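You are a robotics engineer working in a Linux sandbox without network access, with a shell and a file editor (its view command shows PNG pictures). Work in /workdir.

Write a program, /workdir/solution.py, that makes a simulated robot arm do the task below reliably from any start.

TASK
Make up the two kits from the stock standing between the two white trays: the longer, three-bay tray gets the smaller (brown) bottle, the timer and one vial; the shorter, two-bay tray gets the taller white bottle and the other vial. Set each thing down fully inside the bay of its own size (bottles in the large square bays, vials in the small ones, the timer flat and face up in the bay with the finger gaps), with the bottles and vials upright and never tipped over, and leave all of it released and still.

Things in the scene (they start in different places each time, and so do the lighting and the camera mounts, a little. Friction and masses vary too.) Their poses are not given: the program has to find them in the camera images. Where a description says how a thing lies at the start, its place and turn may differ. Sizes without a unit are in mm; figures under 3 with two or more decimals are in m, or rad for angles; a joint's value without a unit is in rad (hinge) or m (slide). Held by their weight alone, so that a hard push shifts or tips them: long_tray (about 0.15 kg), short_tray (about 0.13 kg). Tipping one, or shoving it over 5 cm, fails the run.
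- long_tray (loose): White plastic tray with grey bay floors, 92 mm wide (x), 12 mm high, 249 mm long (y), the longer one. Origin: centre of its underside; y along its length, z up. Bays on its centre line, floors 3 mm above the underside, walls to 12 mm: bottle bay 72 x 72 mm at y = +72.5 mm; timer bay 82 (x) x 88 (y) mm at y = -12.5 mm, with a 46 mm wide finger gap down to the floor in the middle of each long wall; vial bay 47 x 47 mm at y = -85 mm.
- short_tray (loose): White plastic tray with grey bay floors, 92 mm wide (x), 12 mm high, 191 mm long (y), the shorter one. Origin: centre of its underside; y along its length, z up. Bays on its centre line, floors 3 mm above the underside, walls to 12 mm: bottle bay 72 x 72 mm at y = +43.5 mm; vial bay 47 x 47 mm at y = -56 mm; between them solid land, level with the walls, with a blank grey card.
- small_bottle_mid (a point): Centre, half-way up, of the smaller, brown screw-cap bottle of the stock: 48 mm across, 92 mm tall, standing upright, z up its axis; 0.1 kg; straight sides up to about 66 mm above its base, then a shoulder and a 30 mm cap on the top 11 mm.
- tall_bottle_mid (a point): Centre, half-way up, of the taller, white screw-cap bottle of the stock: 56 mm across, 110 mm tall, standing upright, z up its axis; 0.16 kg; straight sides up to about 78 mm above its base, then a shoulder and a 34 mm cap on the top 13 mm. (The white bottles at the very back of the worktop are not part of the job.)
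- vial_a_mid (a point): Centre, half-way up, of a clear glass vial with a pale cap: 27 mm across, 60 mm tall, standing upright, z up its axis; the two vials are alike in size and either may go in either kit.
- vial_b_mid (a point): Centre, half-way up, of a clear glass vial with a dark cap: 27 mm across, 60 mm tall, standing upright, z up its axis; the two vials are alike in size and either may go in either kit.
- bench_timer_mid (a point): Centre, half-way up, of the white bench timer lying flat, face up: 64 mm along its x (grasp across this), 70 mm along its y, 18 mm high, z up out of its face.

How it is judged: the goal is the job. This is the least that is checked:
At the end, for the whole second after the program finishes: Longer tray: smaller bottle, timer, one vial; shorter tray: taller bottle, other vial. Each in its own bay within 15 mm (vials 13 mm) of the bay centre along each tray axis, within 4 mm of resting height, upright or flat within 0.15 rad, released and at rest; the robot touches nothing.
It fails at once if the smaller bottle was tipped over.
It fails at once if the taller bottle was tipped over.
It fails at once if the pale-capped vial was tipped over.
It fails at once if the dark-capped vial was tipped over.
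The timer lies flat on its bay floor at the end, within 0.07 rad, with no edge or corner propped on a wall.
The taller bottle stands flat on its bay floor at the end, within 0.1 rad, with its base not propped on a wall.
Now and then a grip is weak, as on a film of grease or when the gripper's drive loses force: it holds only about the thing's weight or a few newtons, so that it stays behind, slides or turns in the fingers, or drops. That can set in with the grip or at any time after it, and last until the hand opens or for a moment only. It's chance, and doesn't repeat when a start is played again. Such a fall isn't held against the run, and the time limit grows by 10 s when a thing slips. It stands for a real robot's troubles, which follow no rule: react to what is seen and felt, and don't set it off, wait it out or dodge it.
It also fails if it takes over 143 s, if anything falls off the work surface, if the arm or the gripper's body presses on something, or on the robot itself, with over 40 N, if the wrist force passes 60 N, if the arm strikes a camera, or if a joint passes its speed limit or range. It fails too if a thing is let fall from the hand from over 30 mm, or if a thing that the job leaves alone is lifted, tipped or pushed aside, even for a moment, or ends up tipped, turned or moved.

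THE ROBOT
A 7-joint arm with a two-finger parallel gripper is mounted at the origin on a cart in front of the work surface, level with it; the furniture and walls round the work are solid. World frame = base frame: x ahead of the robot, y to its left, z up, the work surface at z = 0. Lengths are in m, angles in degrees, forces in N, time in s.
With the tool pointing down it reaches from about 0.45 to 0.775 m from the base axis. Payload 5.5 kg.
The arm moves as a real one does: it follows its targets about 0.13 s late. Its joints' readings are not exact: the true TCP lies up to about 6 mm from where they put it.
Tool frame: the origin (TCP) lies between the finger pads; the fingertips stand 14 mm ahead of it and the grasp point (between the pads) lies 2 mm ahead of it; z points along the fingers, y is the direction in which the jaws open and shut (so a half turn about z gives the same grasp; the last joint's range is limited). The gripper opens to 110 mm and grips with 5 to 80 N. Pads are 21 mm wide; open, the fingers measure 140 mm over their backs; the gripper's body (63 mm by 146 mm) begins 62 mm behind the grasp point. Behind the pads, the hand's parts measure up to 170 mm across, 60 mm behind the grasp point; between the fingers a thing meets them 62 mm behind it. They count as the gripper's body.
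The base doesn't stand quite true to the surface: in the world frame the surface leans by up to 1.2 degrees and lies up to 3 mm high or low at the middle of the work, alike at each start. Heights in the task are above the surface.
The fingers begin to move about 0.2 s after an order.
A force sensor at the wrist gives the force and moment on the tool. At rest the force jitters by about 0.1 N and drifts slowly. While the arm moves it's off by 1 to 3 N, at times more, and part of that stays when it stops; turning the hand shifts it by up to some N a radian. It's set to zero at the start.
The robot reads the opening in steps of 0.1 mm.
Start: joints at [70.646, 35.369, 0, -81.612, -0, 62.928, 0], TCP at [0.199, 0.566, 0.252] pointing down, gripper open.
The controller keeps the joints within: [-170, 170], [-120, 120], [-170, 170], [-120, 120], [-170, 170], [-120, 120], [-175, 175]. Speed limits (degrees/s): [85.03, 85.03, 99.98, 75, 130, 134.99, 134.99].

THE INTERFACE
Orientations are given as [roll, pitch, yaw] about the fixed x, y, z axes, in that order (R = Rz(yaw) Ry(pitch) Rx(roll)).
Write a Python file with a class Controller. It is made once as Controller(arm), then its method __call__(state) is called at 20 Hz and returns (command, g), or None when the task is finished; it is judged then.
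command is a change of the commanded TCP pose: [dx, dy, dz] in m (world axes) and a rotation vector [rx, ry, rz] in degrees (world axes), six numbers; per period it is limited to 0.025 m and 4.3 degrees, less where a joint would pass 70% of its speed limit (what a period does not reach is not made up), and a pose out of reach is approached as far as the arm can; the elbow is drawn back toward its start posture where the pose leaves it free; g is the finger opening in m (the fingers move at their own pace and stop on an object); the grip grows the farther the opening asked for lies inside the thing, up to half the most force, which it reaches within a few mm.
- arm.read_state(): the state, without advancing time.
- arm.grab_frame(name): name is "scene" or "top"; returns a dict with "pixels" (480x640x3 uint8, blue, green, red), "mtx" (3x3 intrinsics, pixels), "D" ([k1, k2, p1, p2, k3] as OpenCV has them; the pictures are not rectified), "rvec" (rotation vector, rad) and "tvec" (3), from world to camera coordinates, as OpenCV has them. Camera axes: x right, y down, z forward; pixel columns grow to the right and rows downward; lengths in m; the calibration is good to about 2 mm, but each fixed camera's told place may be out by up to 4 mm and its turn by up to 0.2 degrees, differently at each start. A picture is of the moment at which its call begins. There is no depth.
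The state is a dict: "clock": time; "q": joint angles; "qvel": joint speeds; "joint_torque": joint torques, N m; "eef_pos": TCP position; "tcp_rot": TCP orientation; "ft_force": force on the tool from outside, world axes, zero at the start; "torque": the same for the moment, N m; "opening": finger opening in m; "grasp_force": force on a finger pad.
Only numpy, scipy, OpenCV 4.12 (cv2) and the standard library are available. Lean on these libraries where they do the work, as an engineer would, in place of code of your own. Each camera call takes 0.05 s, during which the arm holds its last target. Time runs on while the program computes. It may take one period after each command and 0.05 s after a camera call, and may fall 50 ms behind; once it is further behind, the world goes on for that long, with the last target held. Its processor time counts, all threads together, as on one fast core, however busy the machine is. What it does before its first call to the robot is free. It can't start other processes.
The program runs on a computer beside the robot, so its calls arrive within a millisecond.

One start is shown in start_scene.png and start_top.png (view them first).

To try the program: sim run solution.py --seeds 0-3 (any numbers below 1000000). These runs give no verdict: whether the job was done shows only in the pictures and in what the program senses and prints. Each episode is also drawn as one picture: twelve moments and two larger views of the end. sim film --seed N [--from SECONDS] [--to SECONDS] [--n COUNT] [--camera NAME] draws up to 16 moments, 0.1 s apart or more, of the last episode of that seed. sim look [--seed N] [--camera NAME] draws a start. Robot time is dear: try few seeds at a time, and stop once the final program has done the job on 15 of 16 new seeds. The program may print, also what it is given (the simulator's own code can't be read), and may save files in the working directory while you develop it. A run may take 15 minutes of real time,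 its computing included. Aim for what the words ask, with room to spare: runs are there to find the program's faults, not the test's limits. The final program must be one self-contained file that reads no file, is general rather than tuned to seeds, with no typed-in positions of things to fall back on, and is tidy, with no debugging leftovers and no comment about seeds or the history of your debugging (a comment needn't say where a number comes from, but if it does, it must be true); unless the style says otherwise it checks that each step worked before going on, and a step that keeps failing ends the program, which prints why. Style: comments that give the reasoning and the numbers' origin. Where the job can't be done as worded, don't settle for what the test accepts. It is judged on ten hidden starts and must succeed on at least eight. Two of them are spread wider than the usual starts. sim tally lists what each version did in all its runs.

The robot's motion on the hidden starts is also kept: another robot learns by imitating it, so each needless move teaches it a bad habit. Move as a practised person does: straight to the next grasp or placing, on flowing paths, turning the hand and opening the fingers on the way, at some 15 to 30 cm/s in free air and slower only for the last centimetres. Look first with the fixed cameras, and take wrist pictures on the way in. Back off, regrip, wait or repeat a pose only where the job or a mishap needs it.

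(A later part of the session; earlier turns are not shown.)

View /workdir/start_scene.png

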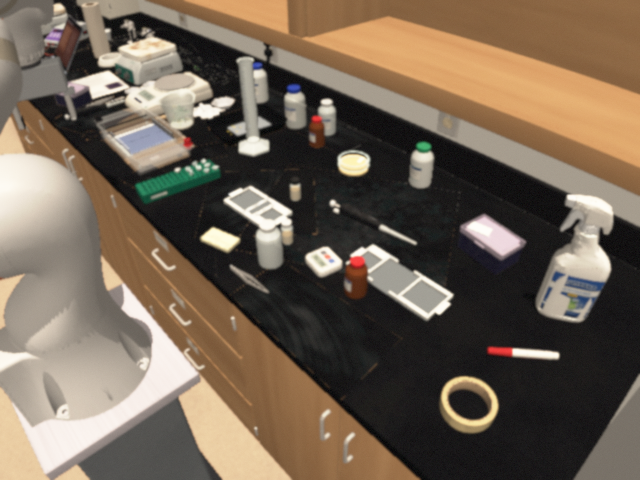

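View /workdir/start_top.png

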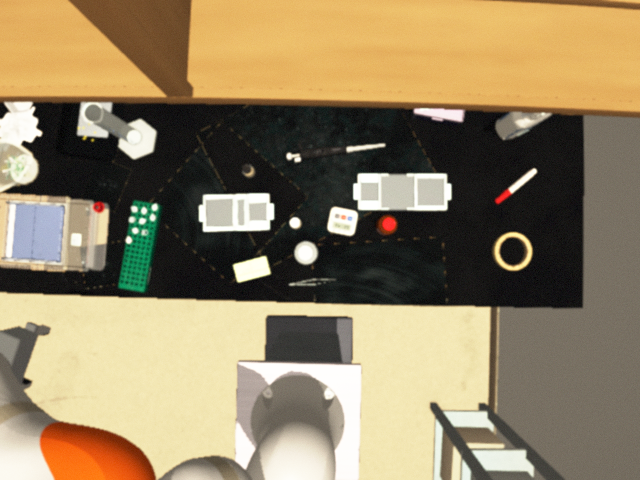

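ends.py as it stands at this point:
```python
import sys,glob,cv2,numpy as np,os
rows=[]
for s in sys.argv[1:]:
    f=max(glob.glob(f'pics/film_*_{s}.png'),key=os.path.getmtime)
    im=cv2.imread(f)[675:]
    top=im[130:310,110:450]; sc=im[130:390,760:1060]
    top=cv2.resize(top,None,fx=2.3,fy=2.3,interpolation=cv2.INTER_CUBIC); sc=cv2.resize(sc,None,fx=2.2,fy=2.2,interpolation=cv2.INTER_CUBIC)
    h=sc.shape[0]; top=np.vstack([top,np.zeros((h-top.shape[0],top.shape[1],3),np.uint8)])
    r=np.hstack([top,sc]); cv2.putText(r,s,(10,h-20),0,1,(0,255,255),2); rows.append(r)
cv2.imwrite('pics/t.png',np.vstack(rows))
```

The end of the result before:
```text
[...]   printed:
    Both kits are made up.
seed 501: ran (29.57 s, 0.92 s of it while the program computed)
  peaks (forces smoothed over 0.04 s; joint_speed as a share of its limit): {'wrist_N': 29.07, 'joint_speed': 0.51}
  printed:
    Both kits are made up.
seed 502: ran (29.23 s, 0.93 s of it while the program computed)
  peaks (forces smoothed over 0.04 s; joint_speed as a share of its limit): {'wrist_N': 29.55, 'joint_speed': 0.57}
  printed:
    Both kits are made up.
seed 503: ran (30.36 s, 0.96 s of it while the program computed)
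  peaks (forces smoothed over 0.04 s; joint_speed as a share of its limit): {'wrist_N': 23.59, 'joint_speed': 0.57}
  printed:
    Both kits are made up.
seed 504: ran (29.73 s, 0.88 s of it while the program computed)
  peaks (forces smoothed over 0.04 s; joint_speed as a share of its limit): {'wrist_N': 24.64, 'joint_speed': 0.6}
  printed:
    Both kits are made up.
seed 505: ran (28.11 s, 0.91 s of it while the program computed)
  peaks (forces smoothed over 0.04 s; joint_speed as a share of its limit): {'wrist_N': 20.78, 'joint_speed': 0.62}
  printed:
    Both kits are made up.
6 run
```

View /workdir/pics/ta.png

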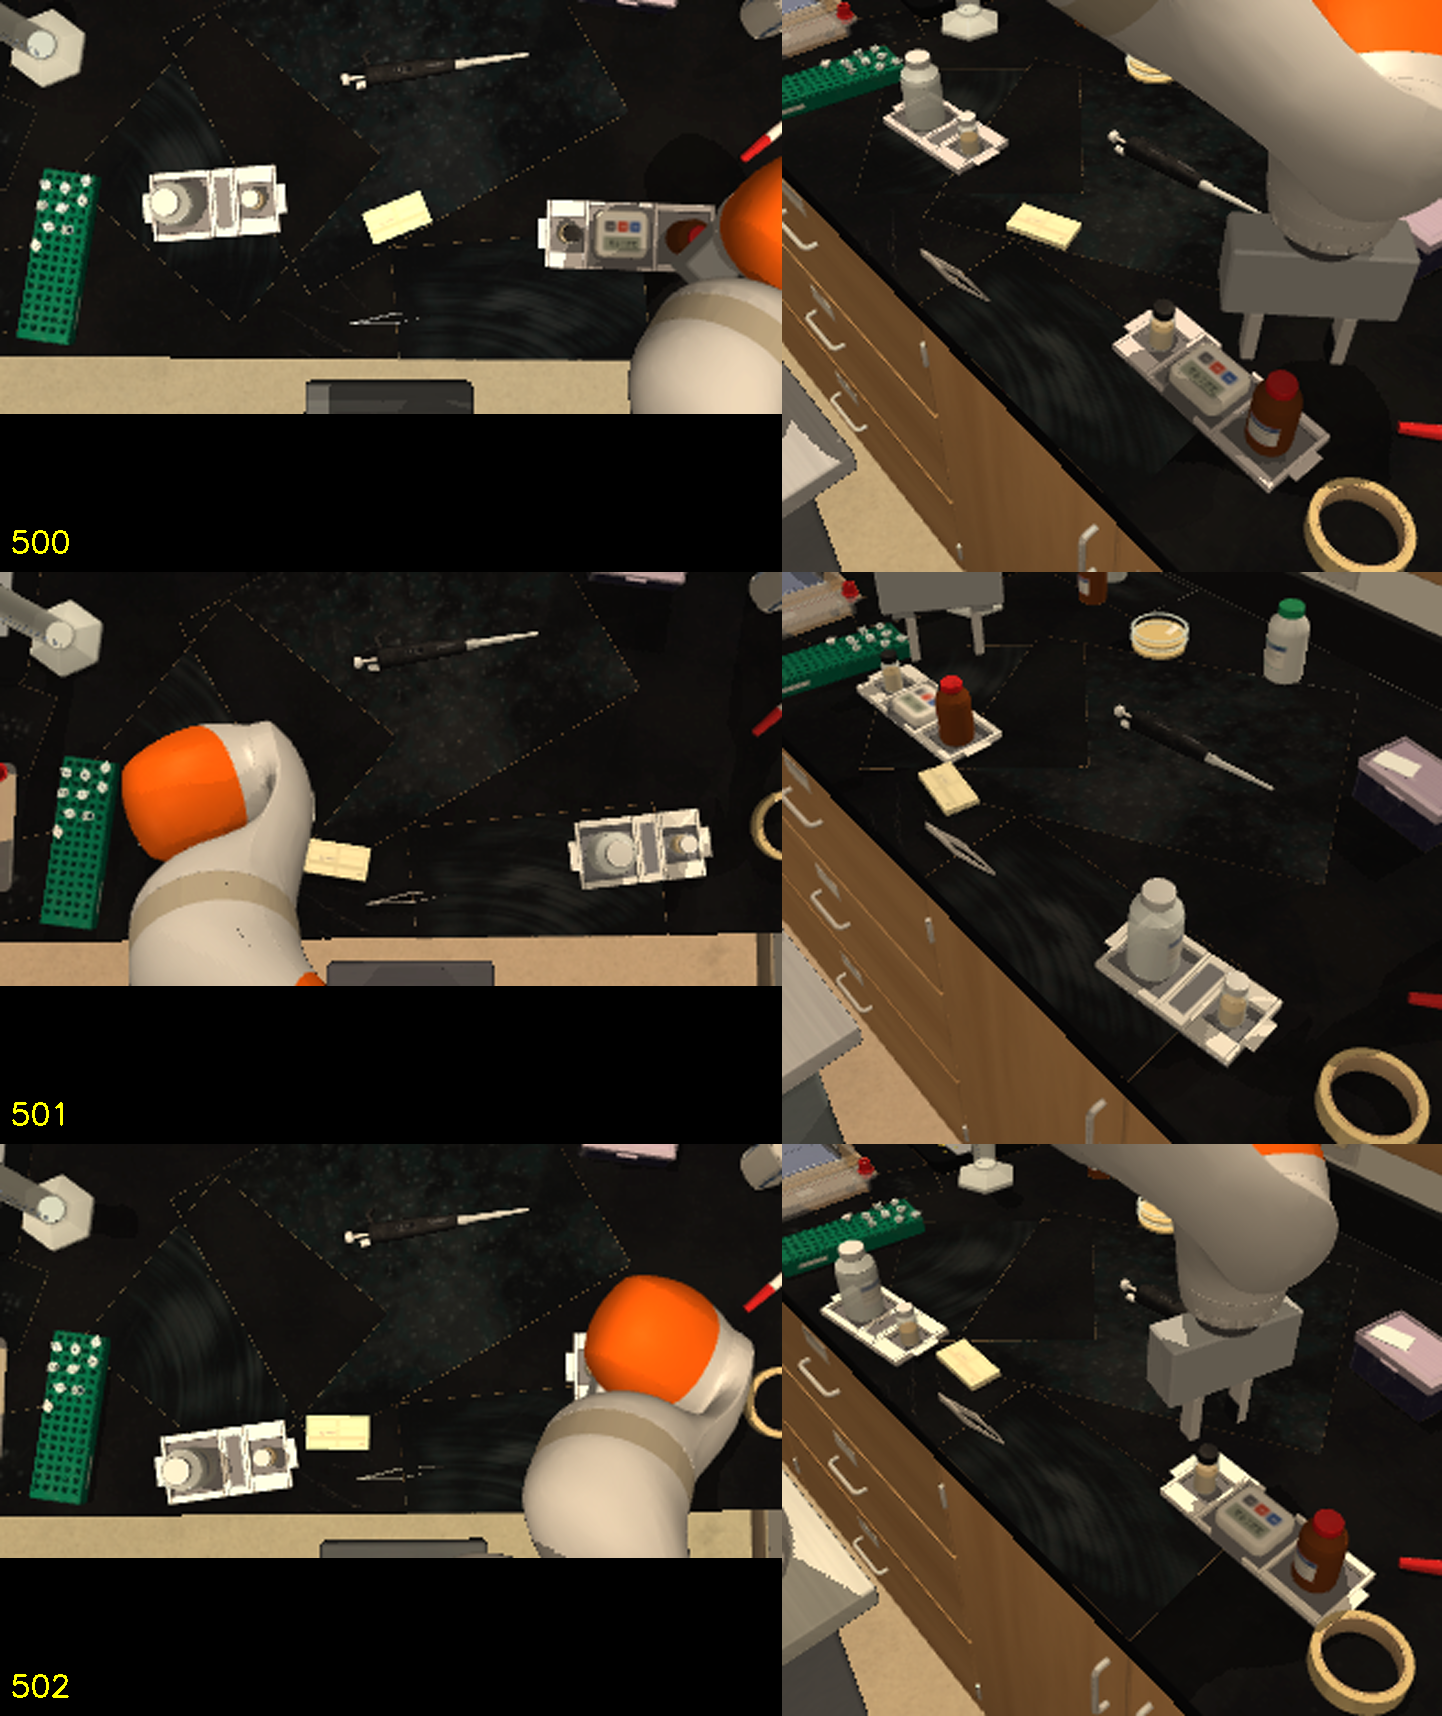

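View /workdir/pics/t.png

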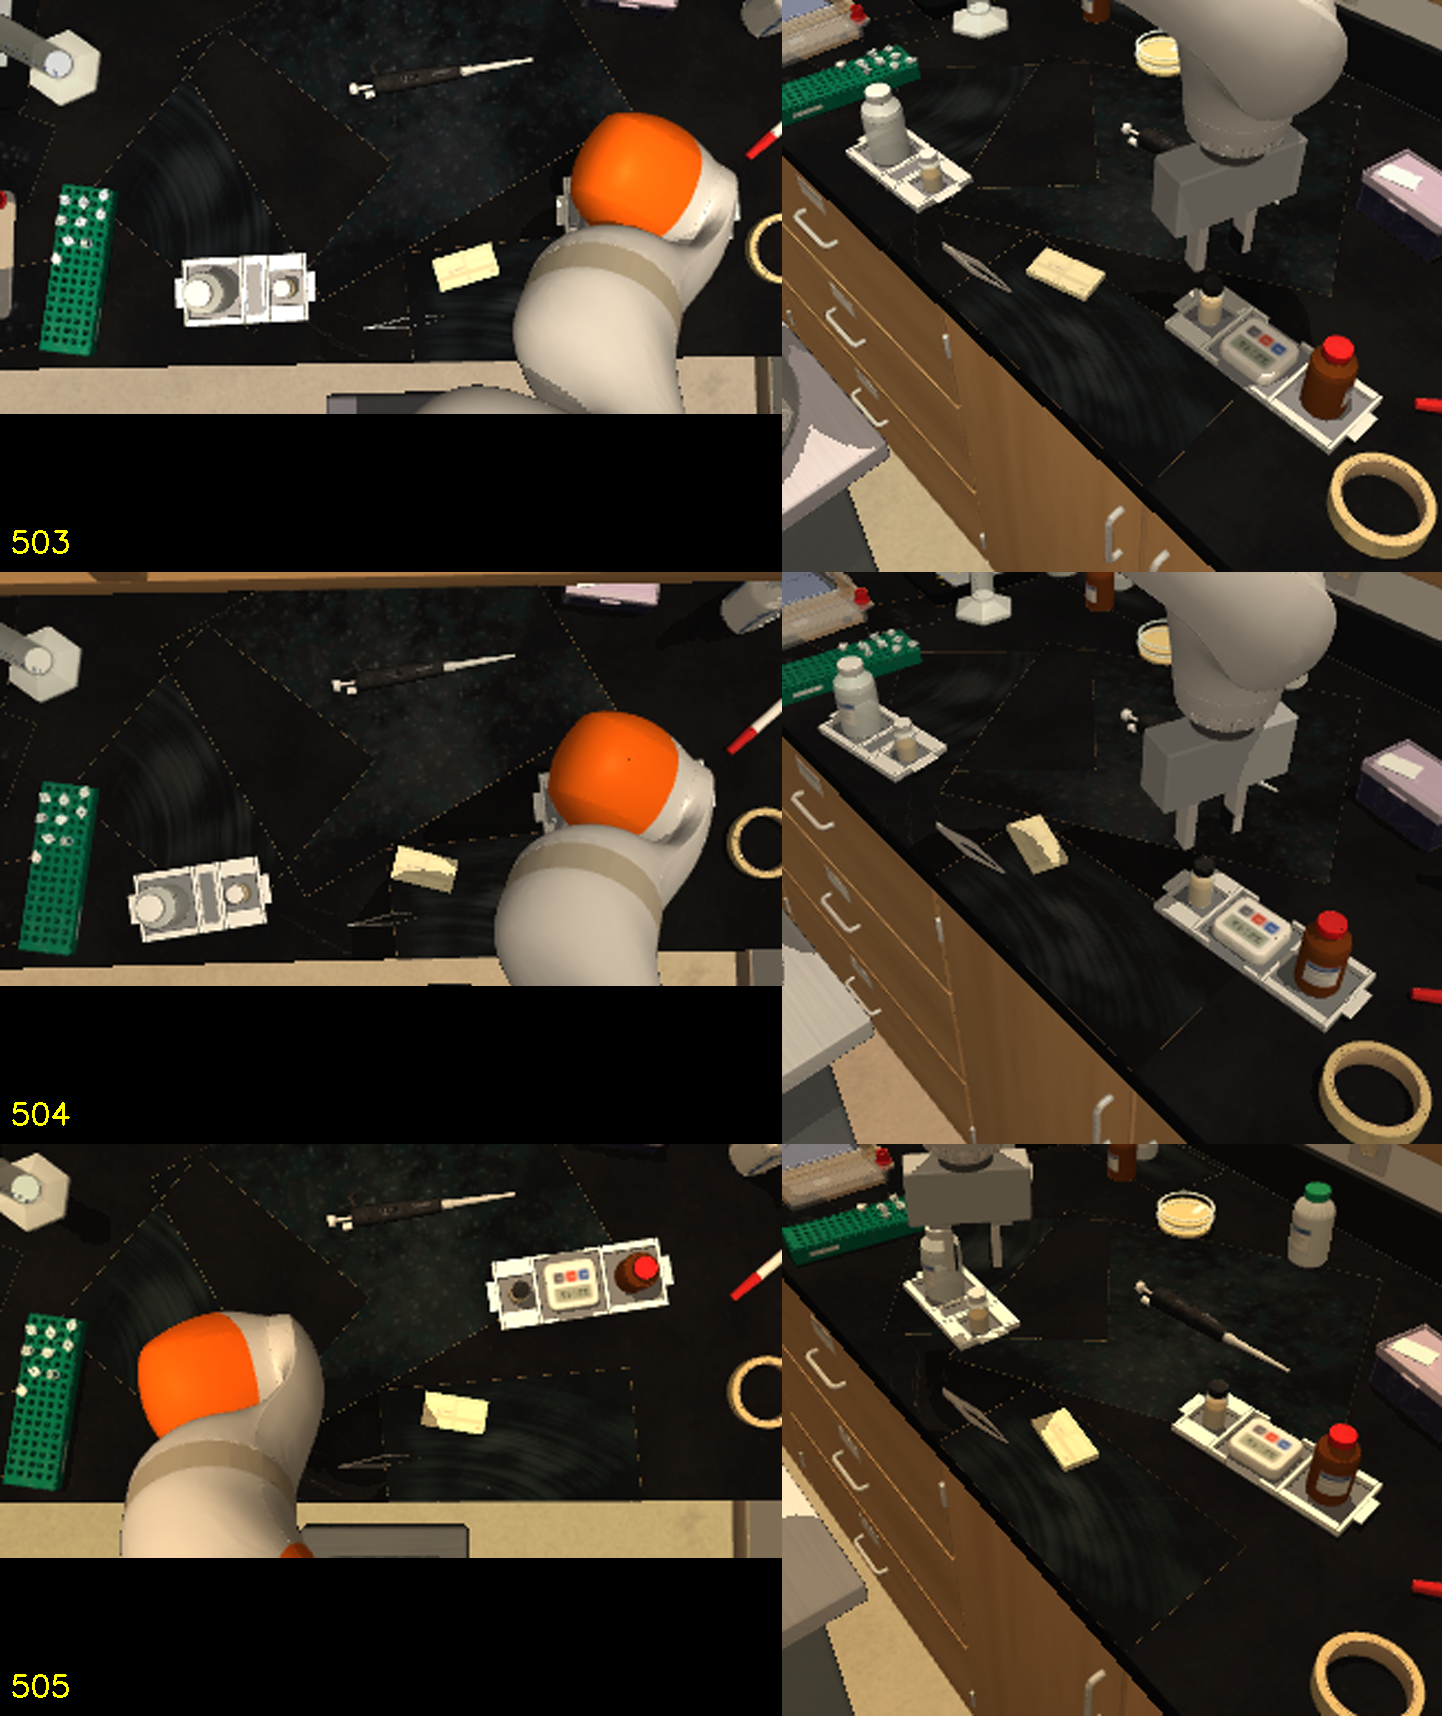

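```bash
cd /workdir && sim run solution.py --seeds 506-510 | grep -v drawn; python3 ends.py 506 507 508; cp pics/t.png pics/ta.png; python3 ends.py 509 510
```

View /workdir/pics/ta.png

View /workdir/pics/t.png

```text
seed 506: ran (37.91 s, 1.91 s of it while the program computed)
  peaks (forces smoothed over 0.04 s; joint_speed as a share of its limit): {'wrist_N': 27.45, 'joint_speed': 0.58}
  printed:
    The timer is slipping: putting it down.
    The timer is slipping: putting it down.
    Both kits are made up.
seed 507: ran (30.93 s, 0.93 s of it while the program computed)
  peaks (forces smoothed over 0.04 s; joint_speed as a share of its limit): {'wrist_N': 28.74, 'joint_speed': 0.57}
  printed:
    Both kits are made up.
seed 508: ran (38.3 s, 0.95 s of it while the program computed)
  peaks (forces smoothed over 0.04 s; joint_speed as a share of its limit): {'wrist_N': 29.99, 'joint_speed': 0.52}
  printed:
    The brown bottle is slipping: putting it down.
    Both kits are made up.
seed 509: ran (28.47 s, 0.92 s of it while the program computed)
  peaks (forces smoothed over 0.04 s; joint_speed as a share of its limit): {'wrist_N': 32.78, 'joint_speed': 0.6}
  printed:
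    Both kits are made up.
seed 510: ran (26.82 s, 0.88 s of it while the program computed)
  peaks (forces smoothed over 0.04 s; joint_speed as a share of its limit): {'wrist_N': 25.61, 'joint_speed': 0.62}
  printed:
    The brown bottle is slipping: putting it down.
    Both kits are made up.
5 run
```

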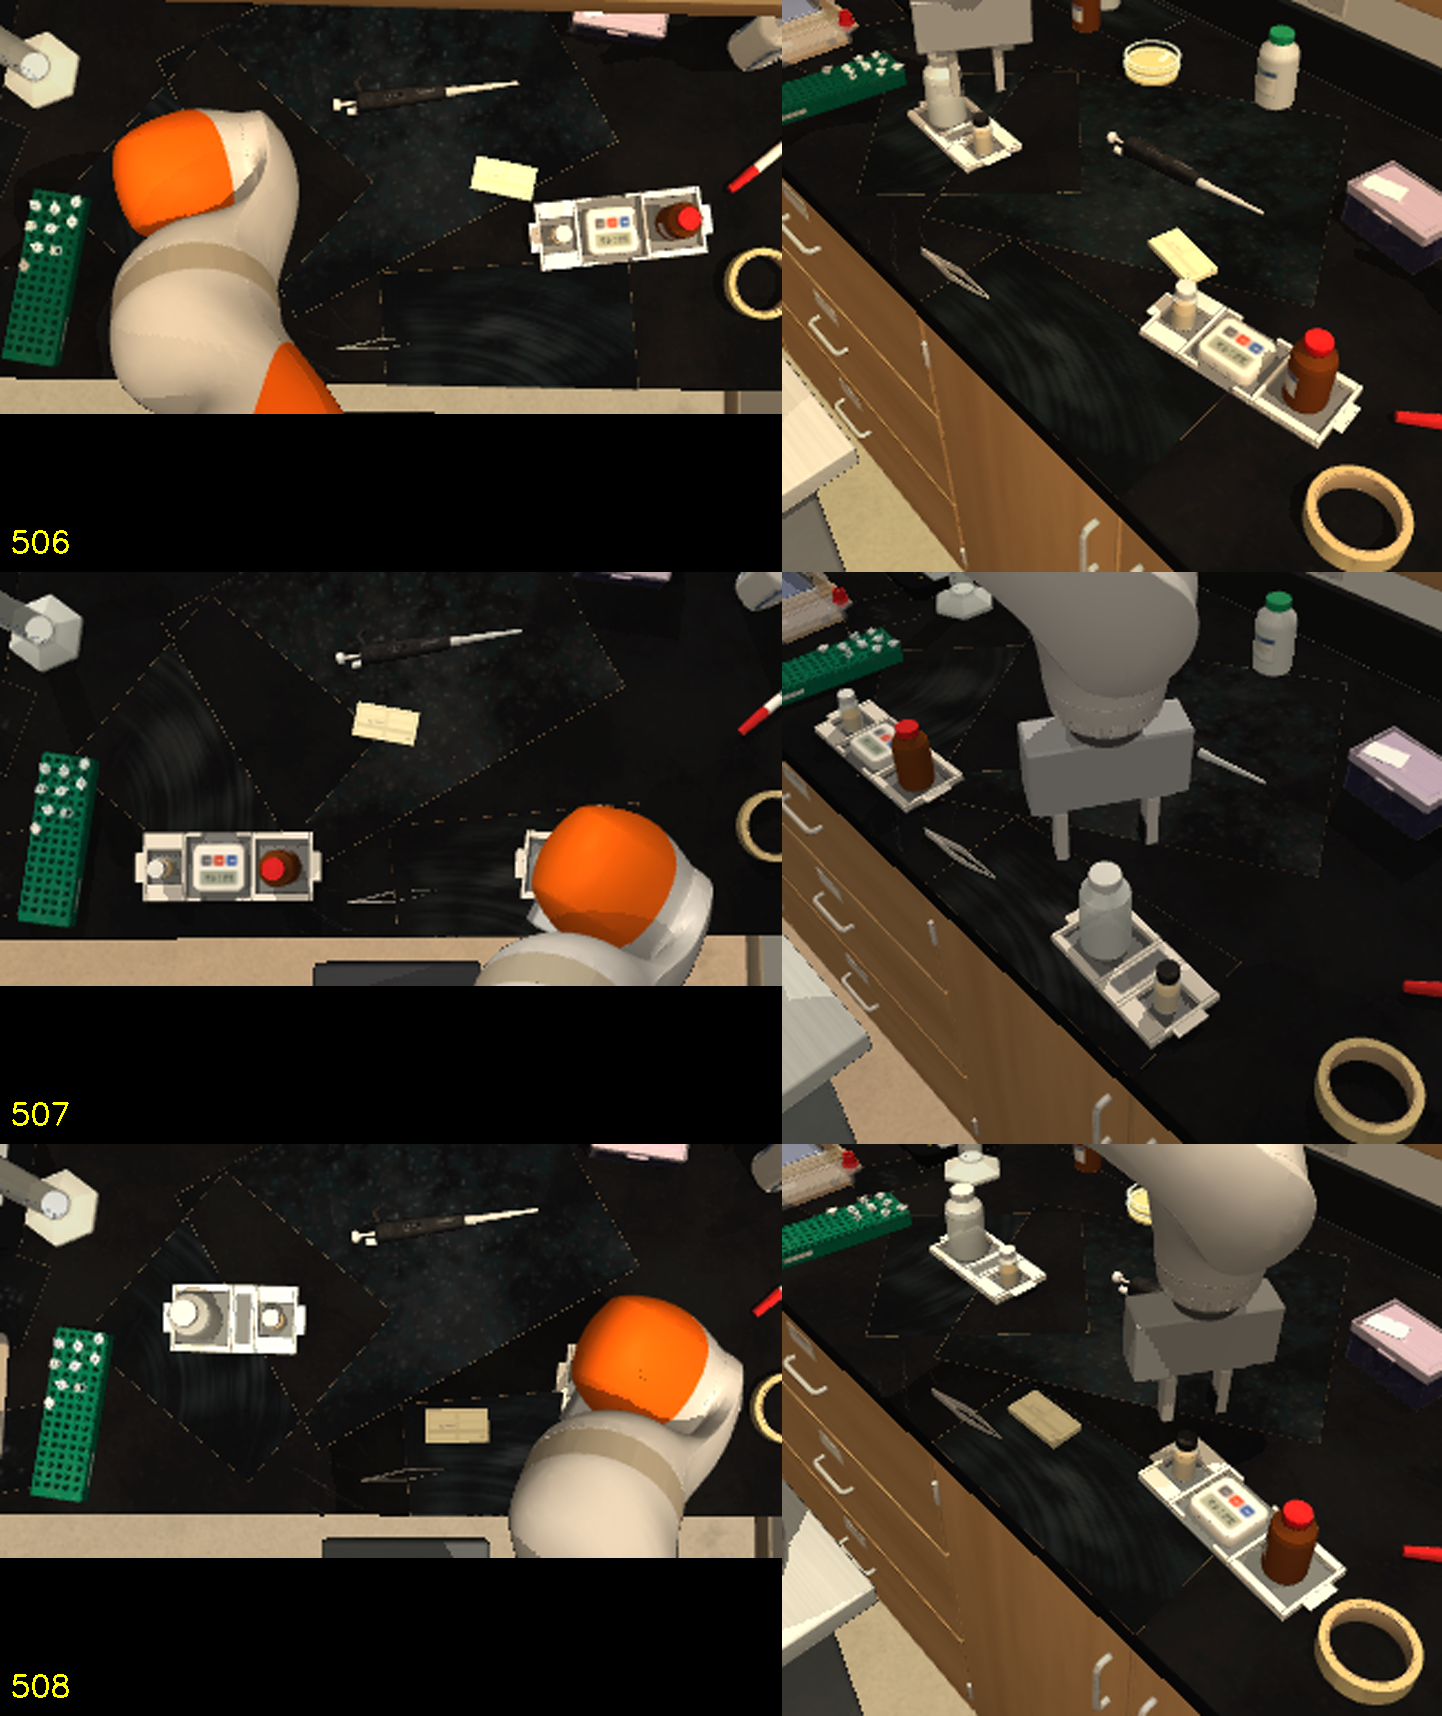

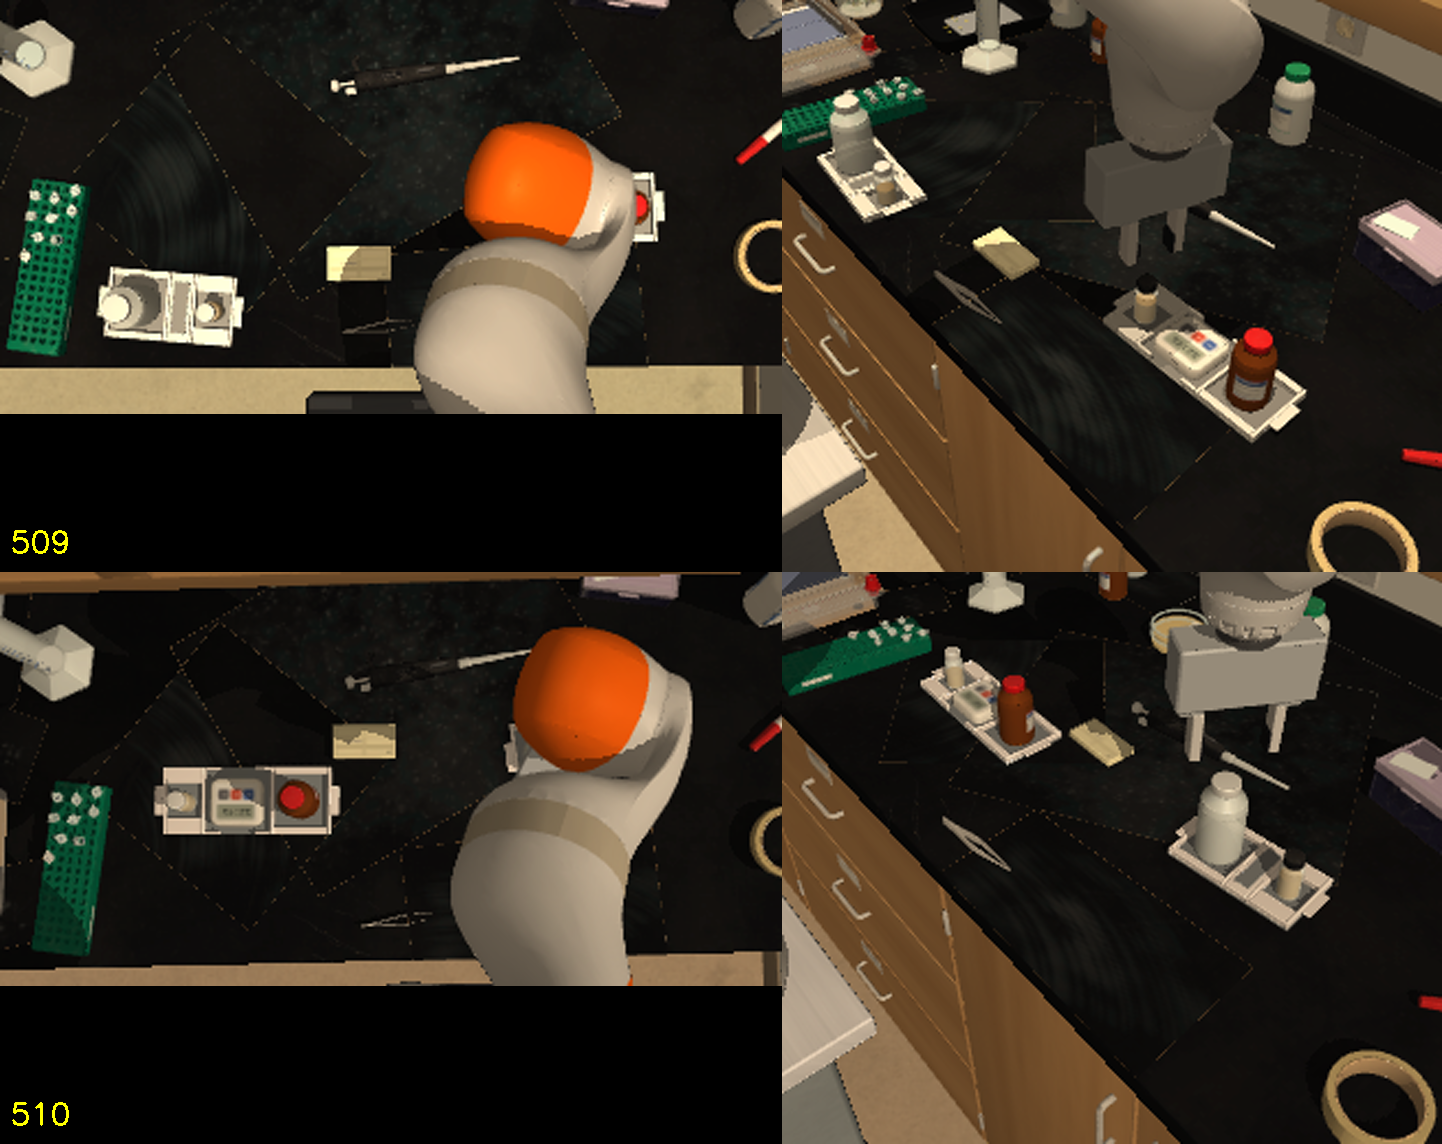

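```bash
cd /workdir && sim run solution.py --seeds 511-515 | grep -v drawn; python3 ends.py 511 512 513; cp pics/t.png pics/ta.png; python3 ends.py 514 515; sim tally | tail -12; md5sum solution.py
```

View /workdir/pics/ta.png

View /workdir/pics/t.png

```text
seed 511: ran (34.84 s, 0.94 s of it while the program computed)
  peaks (forces smoothed over 0.04 s; joint_speed as a share of its limit): {'wrist_N': 22.93, 'joint_speed': 0.61}
  printed:
    The pale vial is slipping: putting it down.
    The timer is slipping: putting it down.
    Both kits are made up.
seed 512: ran (41.59 s, 1.99 s of it while the program computed)
  peaks (forces smoothed over 0.04 s; joint_speed as a share of its limit): {'wrist_N': 26.42, 'joint_speed': 0.61}
  printed:
    The timer is slipping: putting it down.
    The dark vial is slipping: putting it down.
    The brown bottle is slipping: putting it down.
    Both kits are made up.
seed 513: ran (27.86 s, 0.96 s of it while the program computed)
  peaks (forces smoothed over 0.04 s; joint_speed as a share of its limit): {'wrist_N': 24.24, 'joint_speed': 0.48}
  printed:
    Both kits are made up.
seed 514: ran (32.49 s, 0.94 s of it while the program computed)
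  peaks (forces smoothed over 0.04 s; joint_speed as a share of its limit): {'wrist_N': 30.21, 'joint_speed': 0.53}
  printed:
    The pale vial is slipping: putting it down.
    The pale vial is slipping: putting it down.
    Both kits are made up.
seed 515: ran (28.87 s, 0.88 s of it while the program computed)
  peaks (forces smoothed over 0.04 s; joint_speed as a share of its limit): {'wrist_N': 30.76, 'joint_speed': 0.56}
  printed:
    The dark vial is slipping: putting it down.
    Both kits are made up.
5 run
version 11, dev.py: 8 runs, on seeds 7-14; peak wrist force 30 N, highest fall 0 mm, largest shift of a thing to be left alone 0 mm
version 12, grab.py: 64 runs, on seeds 100-163; peak wrist force 0 N, highest fall 0 mm, largest shift of a thing to be left alone 0 mm
version 13, dev.py: 3 runs, on seeds 101,104,139; peak wrist force 43 N, highest fall 0 mm, largest shift of a thing to be left alone 0 mm
version 14, dev.py: 3 runs, on seeds 101,104,139; peak wrist force 33 N, highest fall 26 mm, largest shift of a thing to be left alone 0 mm
version 15, solution.py: 8 runs, on seeds 200-207; peak wrist force 60 N, highest fall 0 mm, largest shift of a thing to be left alone 0 mm
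version 16, dev.py: 1 runs, on seeds 205; peak wrist force 28 N, highest fall 0 mm, largest shift of a thing to be left alone 0 mm
version 17, solution.py: 10 runs, on seeds 205,300-308; peak wrist force 60 N, highest fall 0 mm, largest shift of a thing to be left alone 0 mm
version 18, dev.py: 1 runs, on seeds 307; peak wrist force 26 N, highest fall 0 mm, largest shift of a thing to be left alone 0 mm
version 19, dev.py: 2 runs, on seeds 300,307; peak wrist force 25 N, highest fall 0 mm, largest shift of a thing to be left alone 0 mm
version 20, solution.py: 6 runs, on seeds 400-405; peak wrist force 33 N, highest fall 0 mm, largest shift of a thing to be left alone 0 mm
version 21, dev.py: 1 runs, on seeds 401; peak wrist force 0 N, highest fall 0 mm, largest shift of a thing to be left alone 0 mm
version 22, solution.py as it stands: 16 runs, on seeds 500-515; peak wrist force 33 N, highest fall 0 mm, largest shift of a thing to be left alone 0 mm
ae1d995d63ffce5fbe642ae14c9e0bd9  solution.py
```

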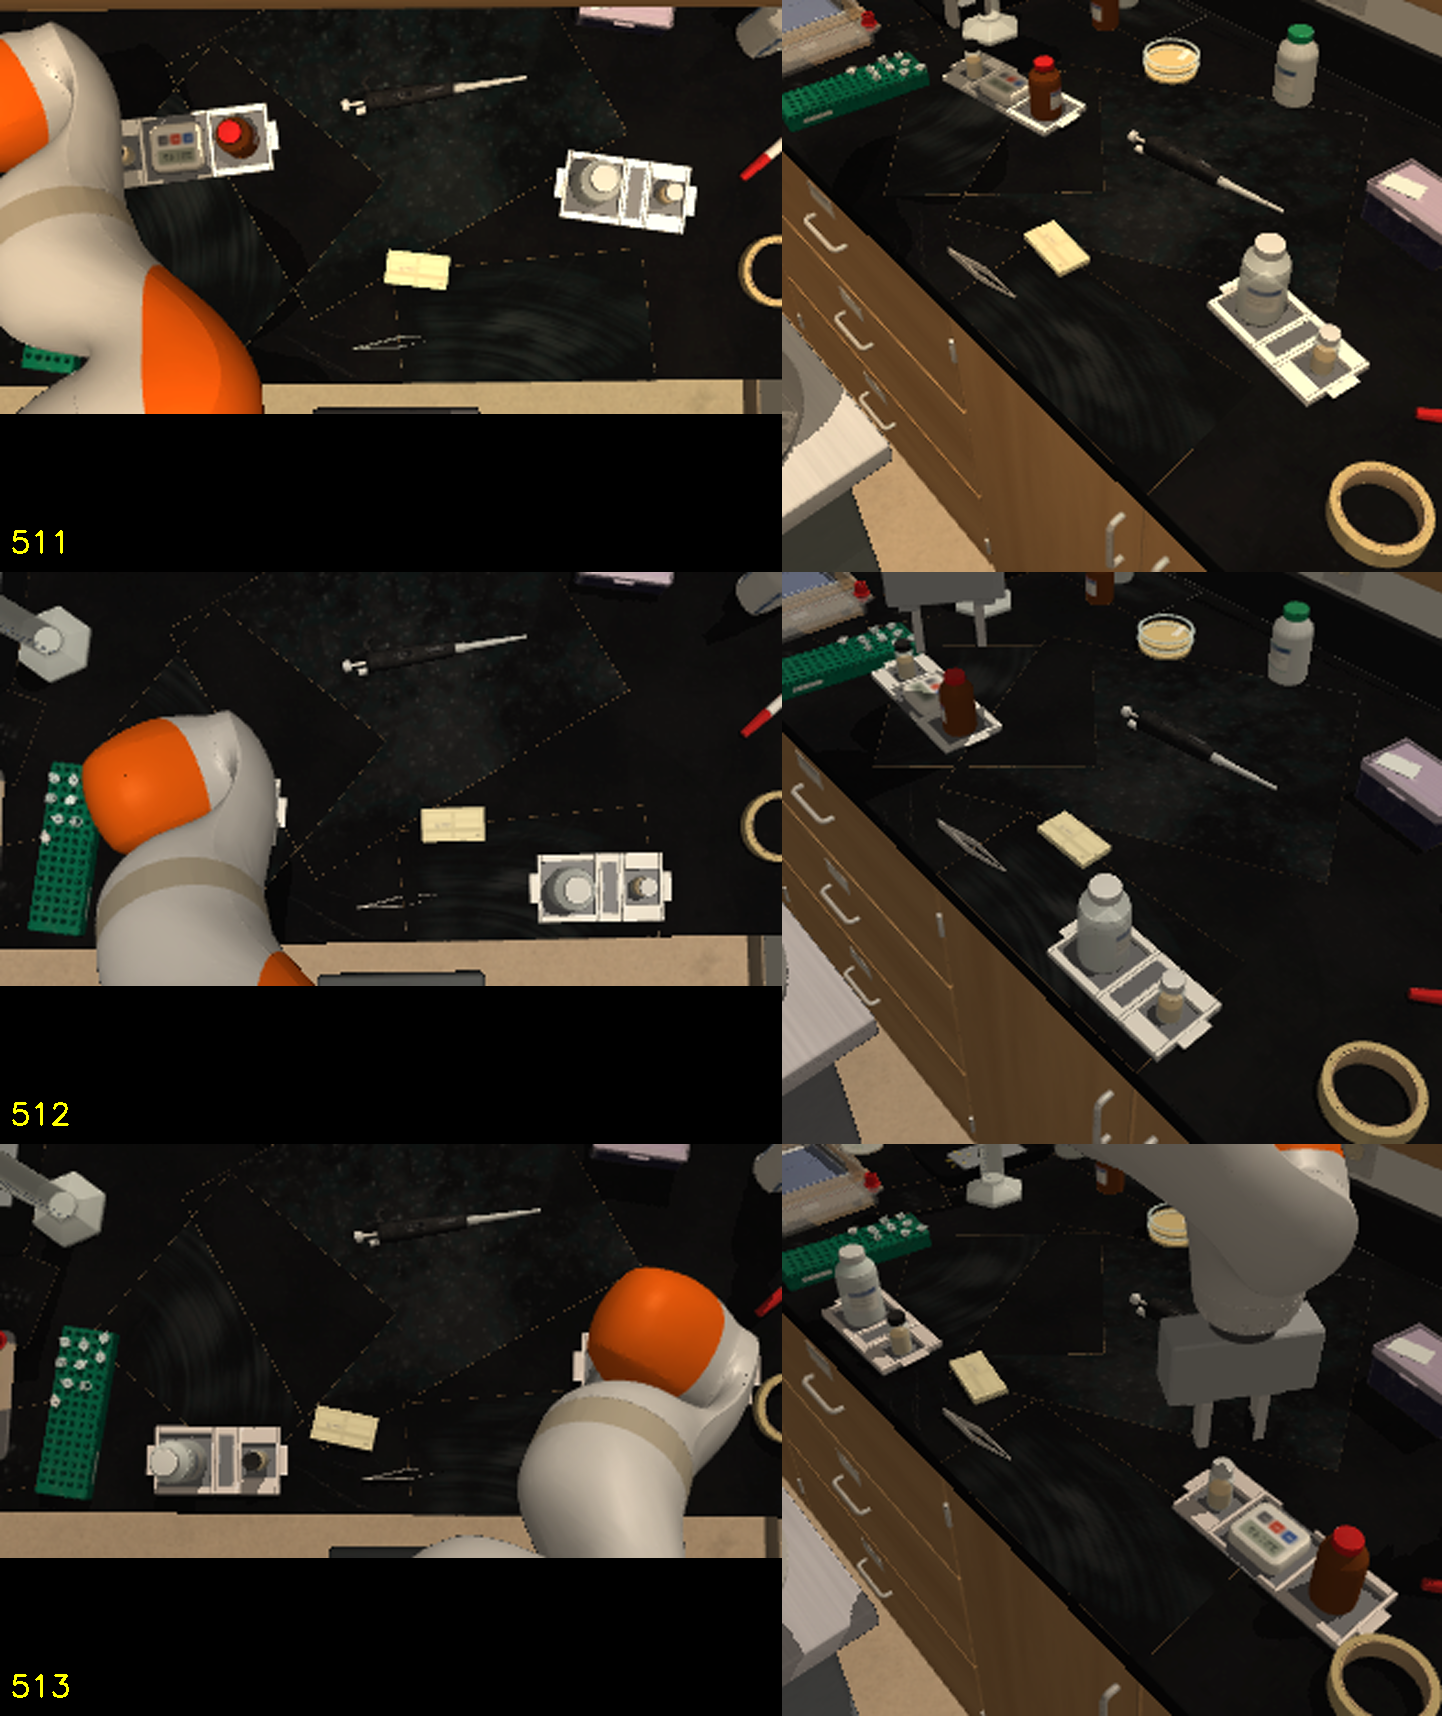

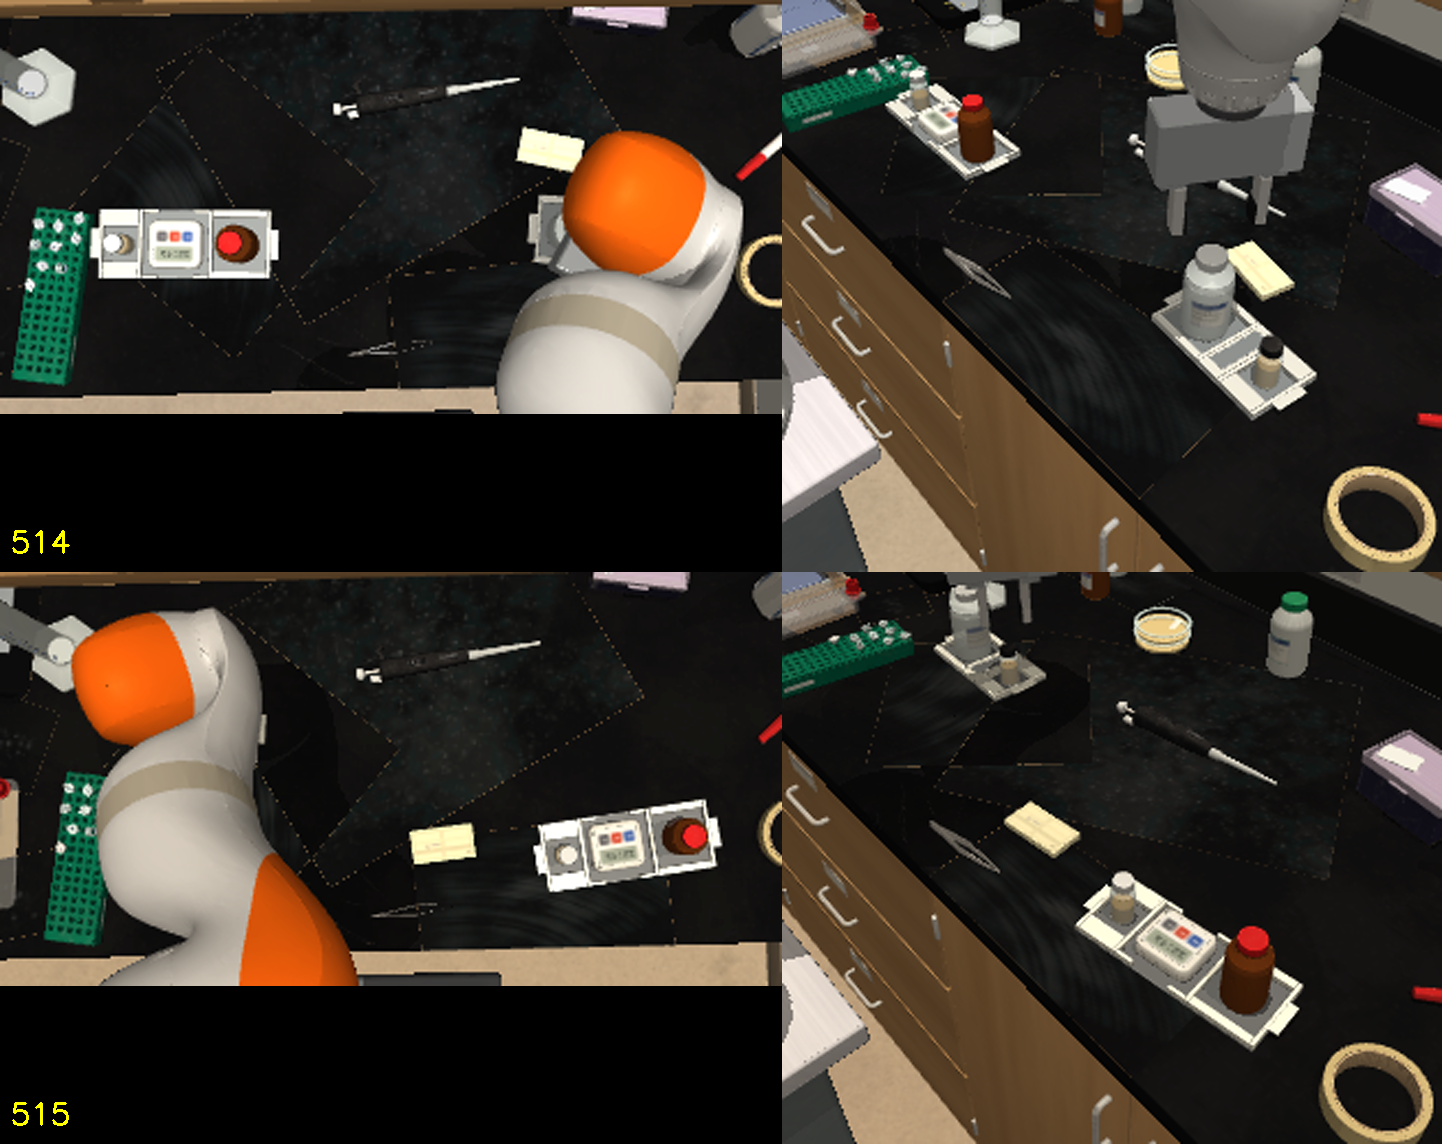

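```bash
cd /workdir && sim film --seed 512 --from 26 --to 41.5 --n 9 --camera top; cp $(ls -t pics/part_*_512.png | head -1) pics/t.png; grep -n -i "seed\|debug\|note(\|open(\|pickle\|TODO\b" solution.py | grep -v "todo"; python3 -m pyflakes solution.py 2>&1 | head; grep -n "^import\|^from" solution.py; wc -l solution.py
```

View /workdir/pics/t.png

```text
picture: /workdir/pics/part_7_512.png
12:import functools
13:from collections import Counter, deque, namedtuple
15:import cv2
16:import numpy as np
17:from scipy.spatial.distance import cdist
18:from scipy.spatial.transform import Rotation
1497 solution.py
```

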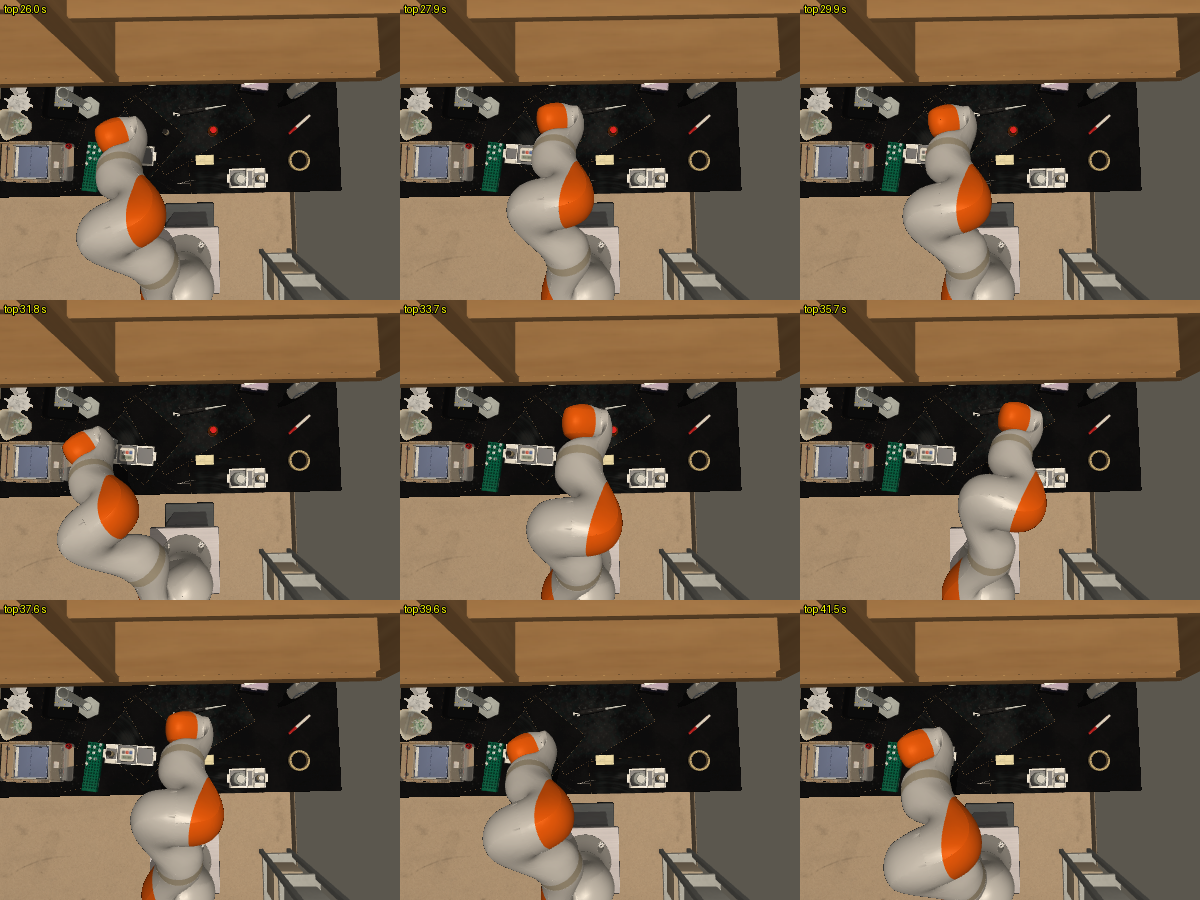

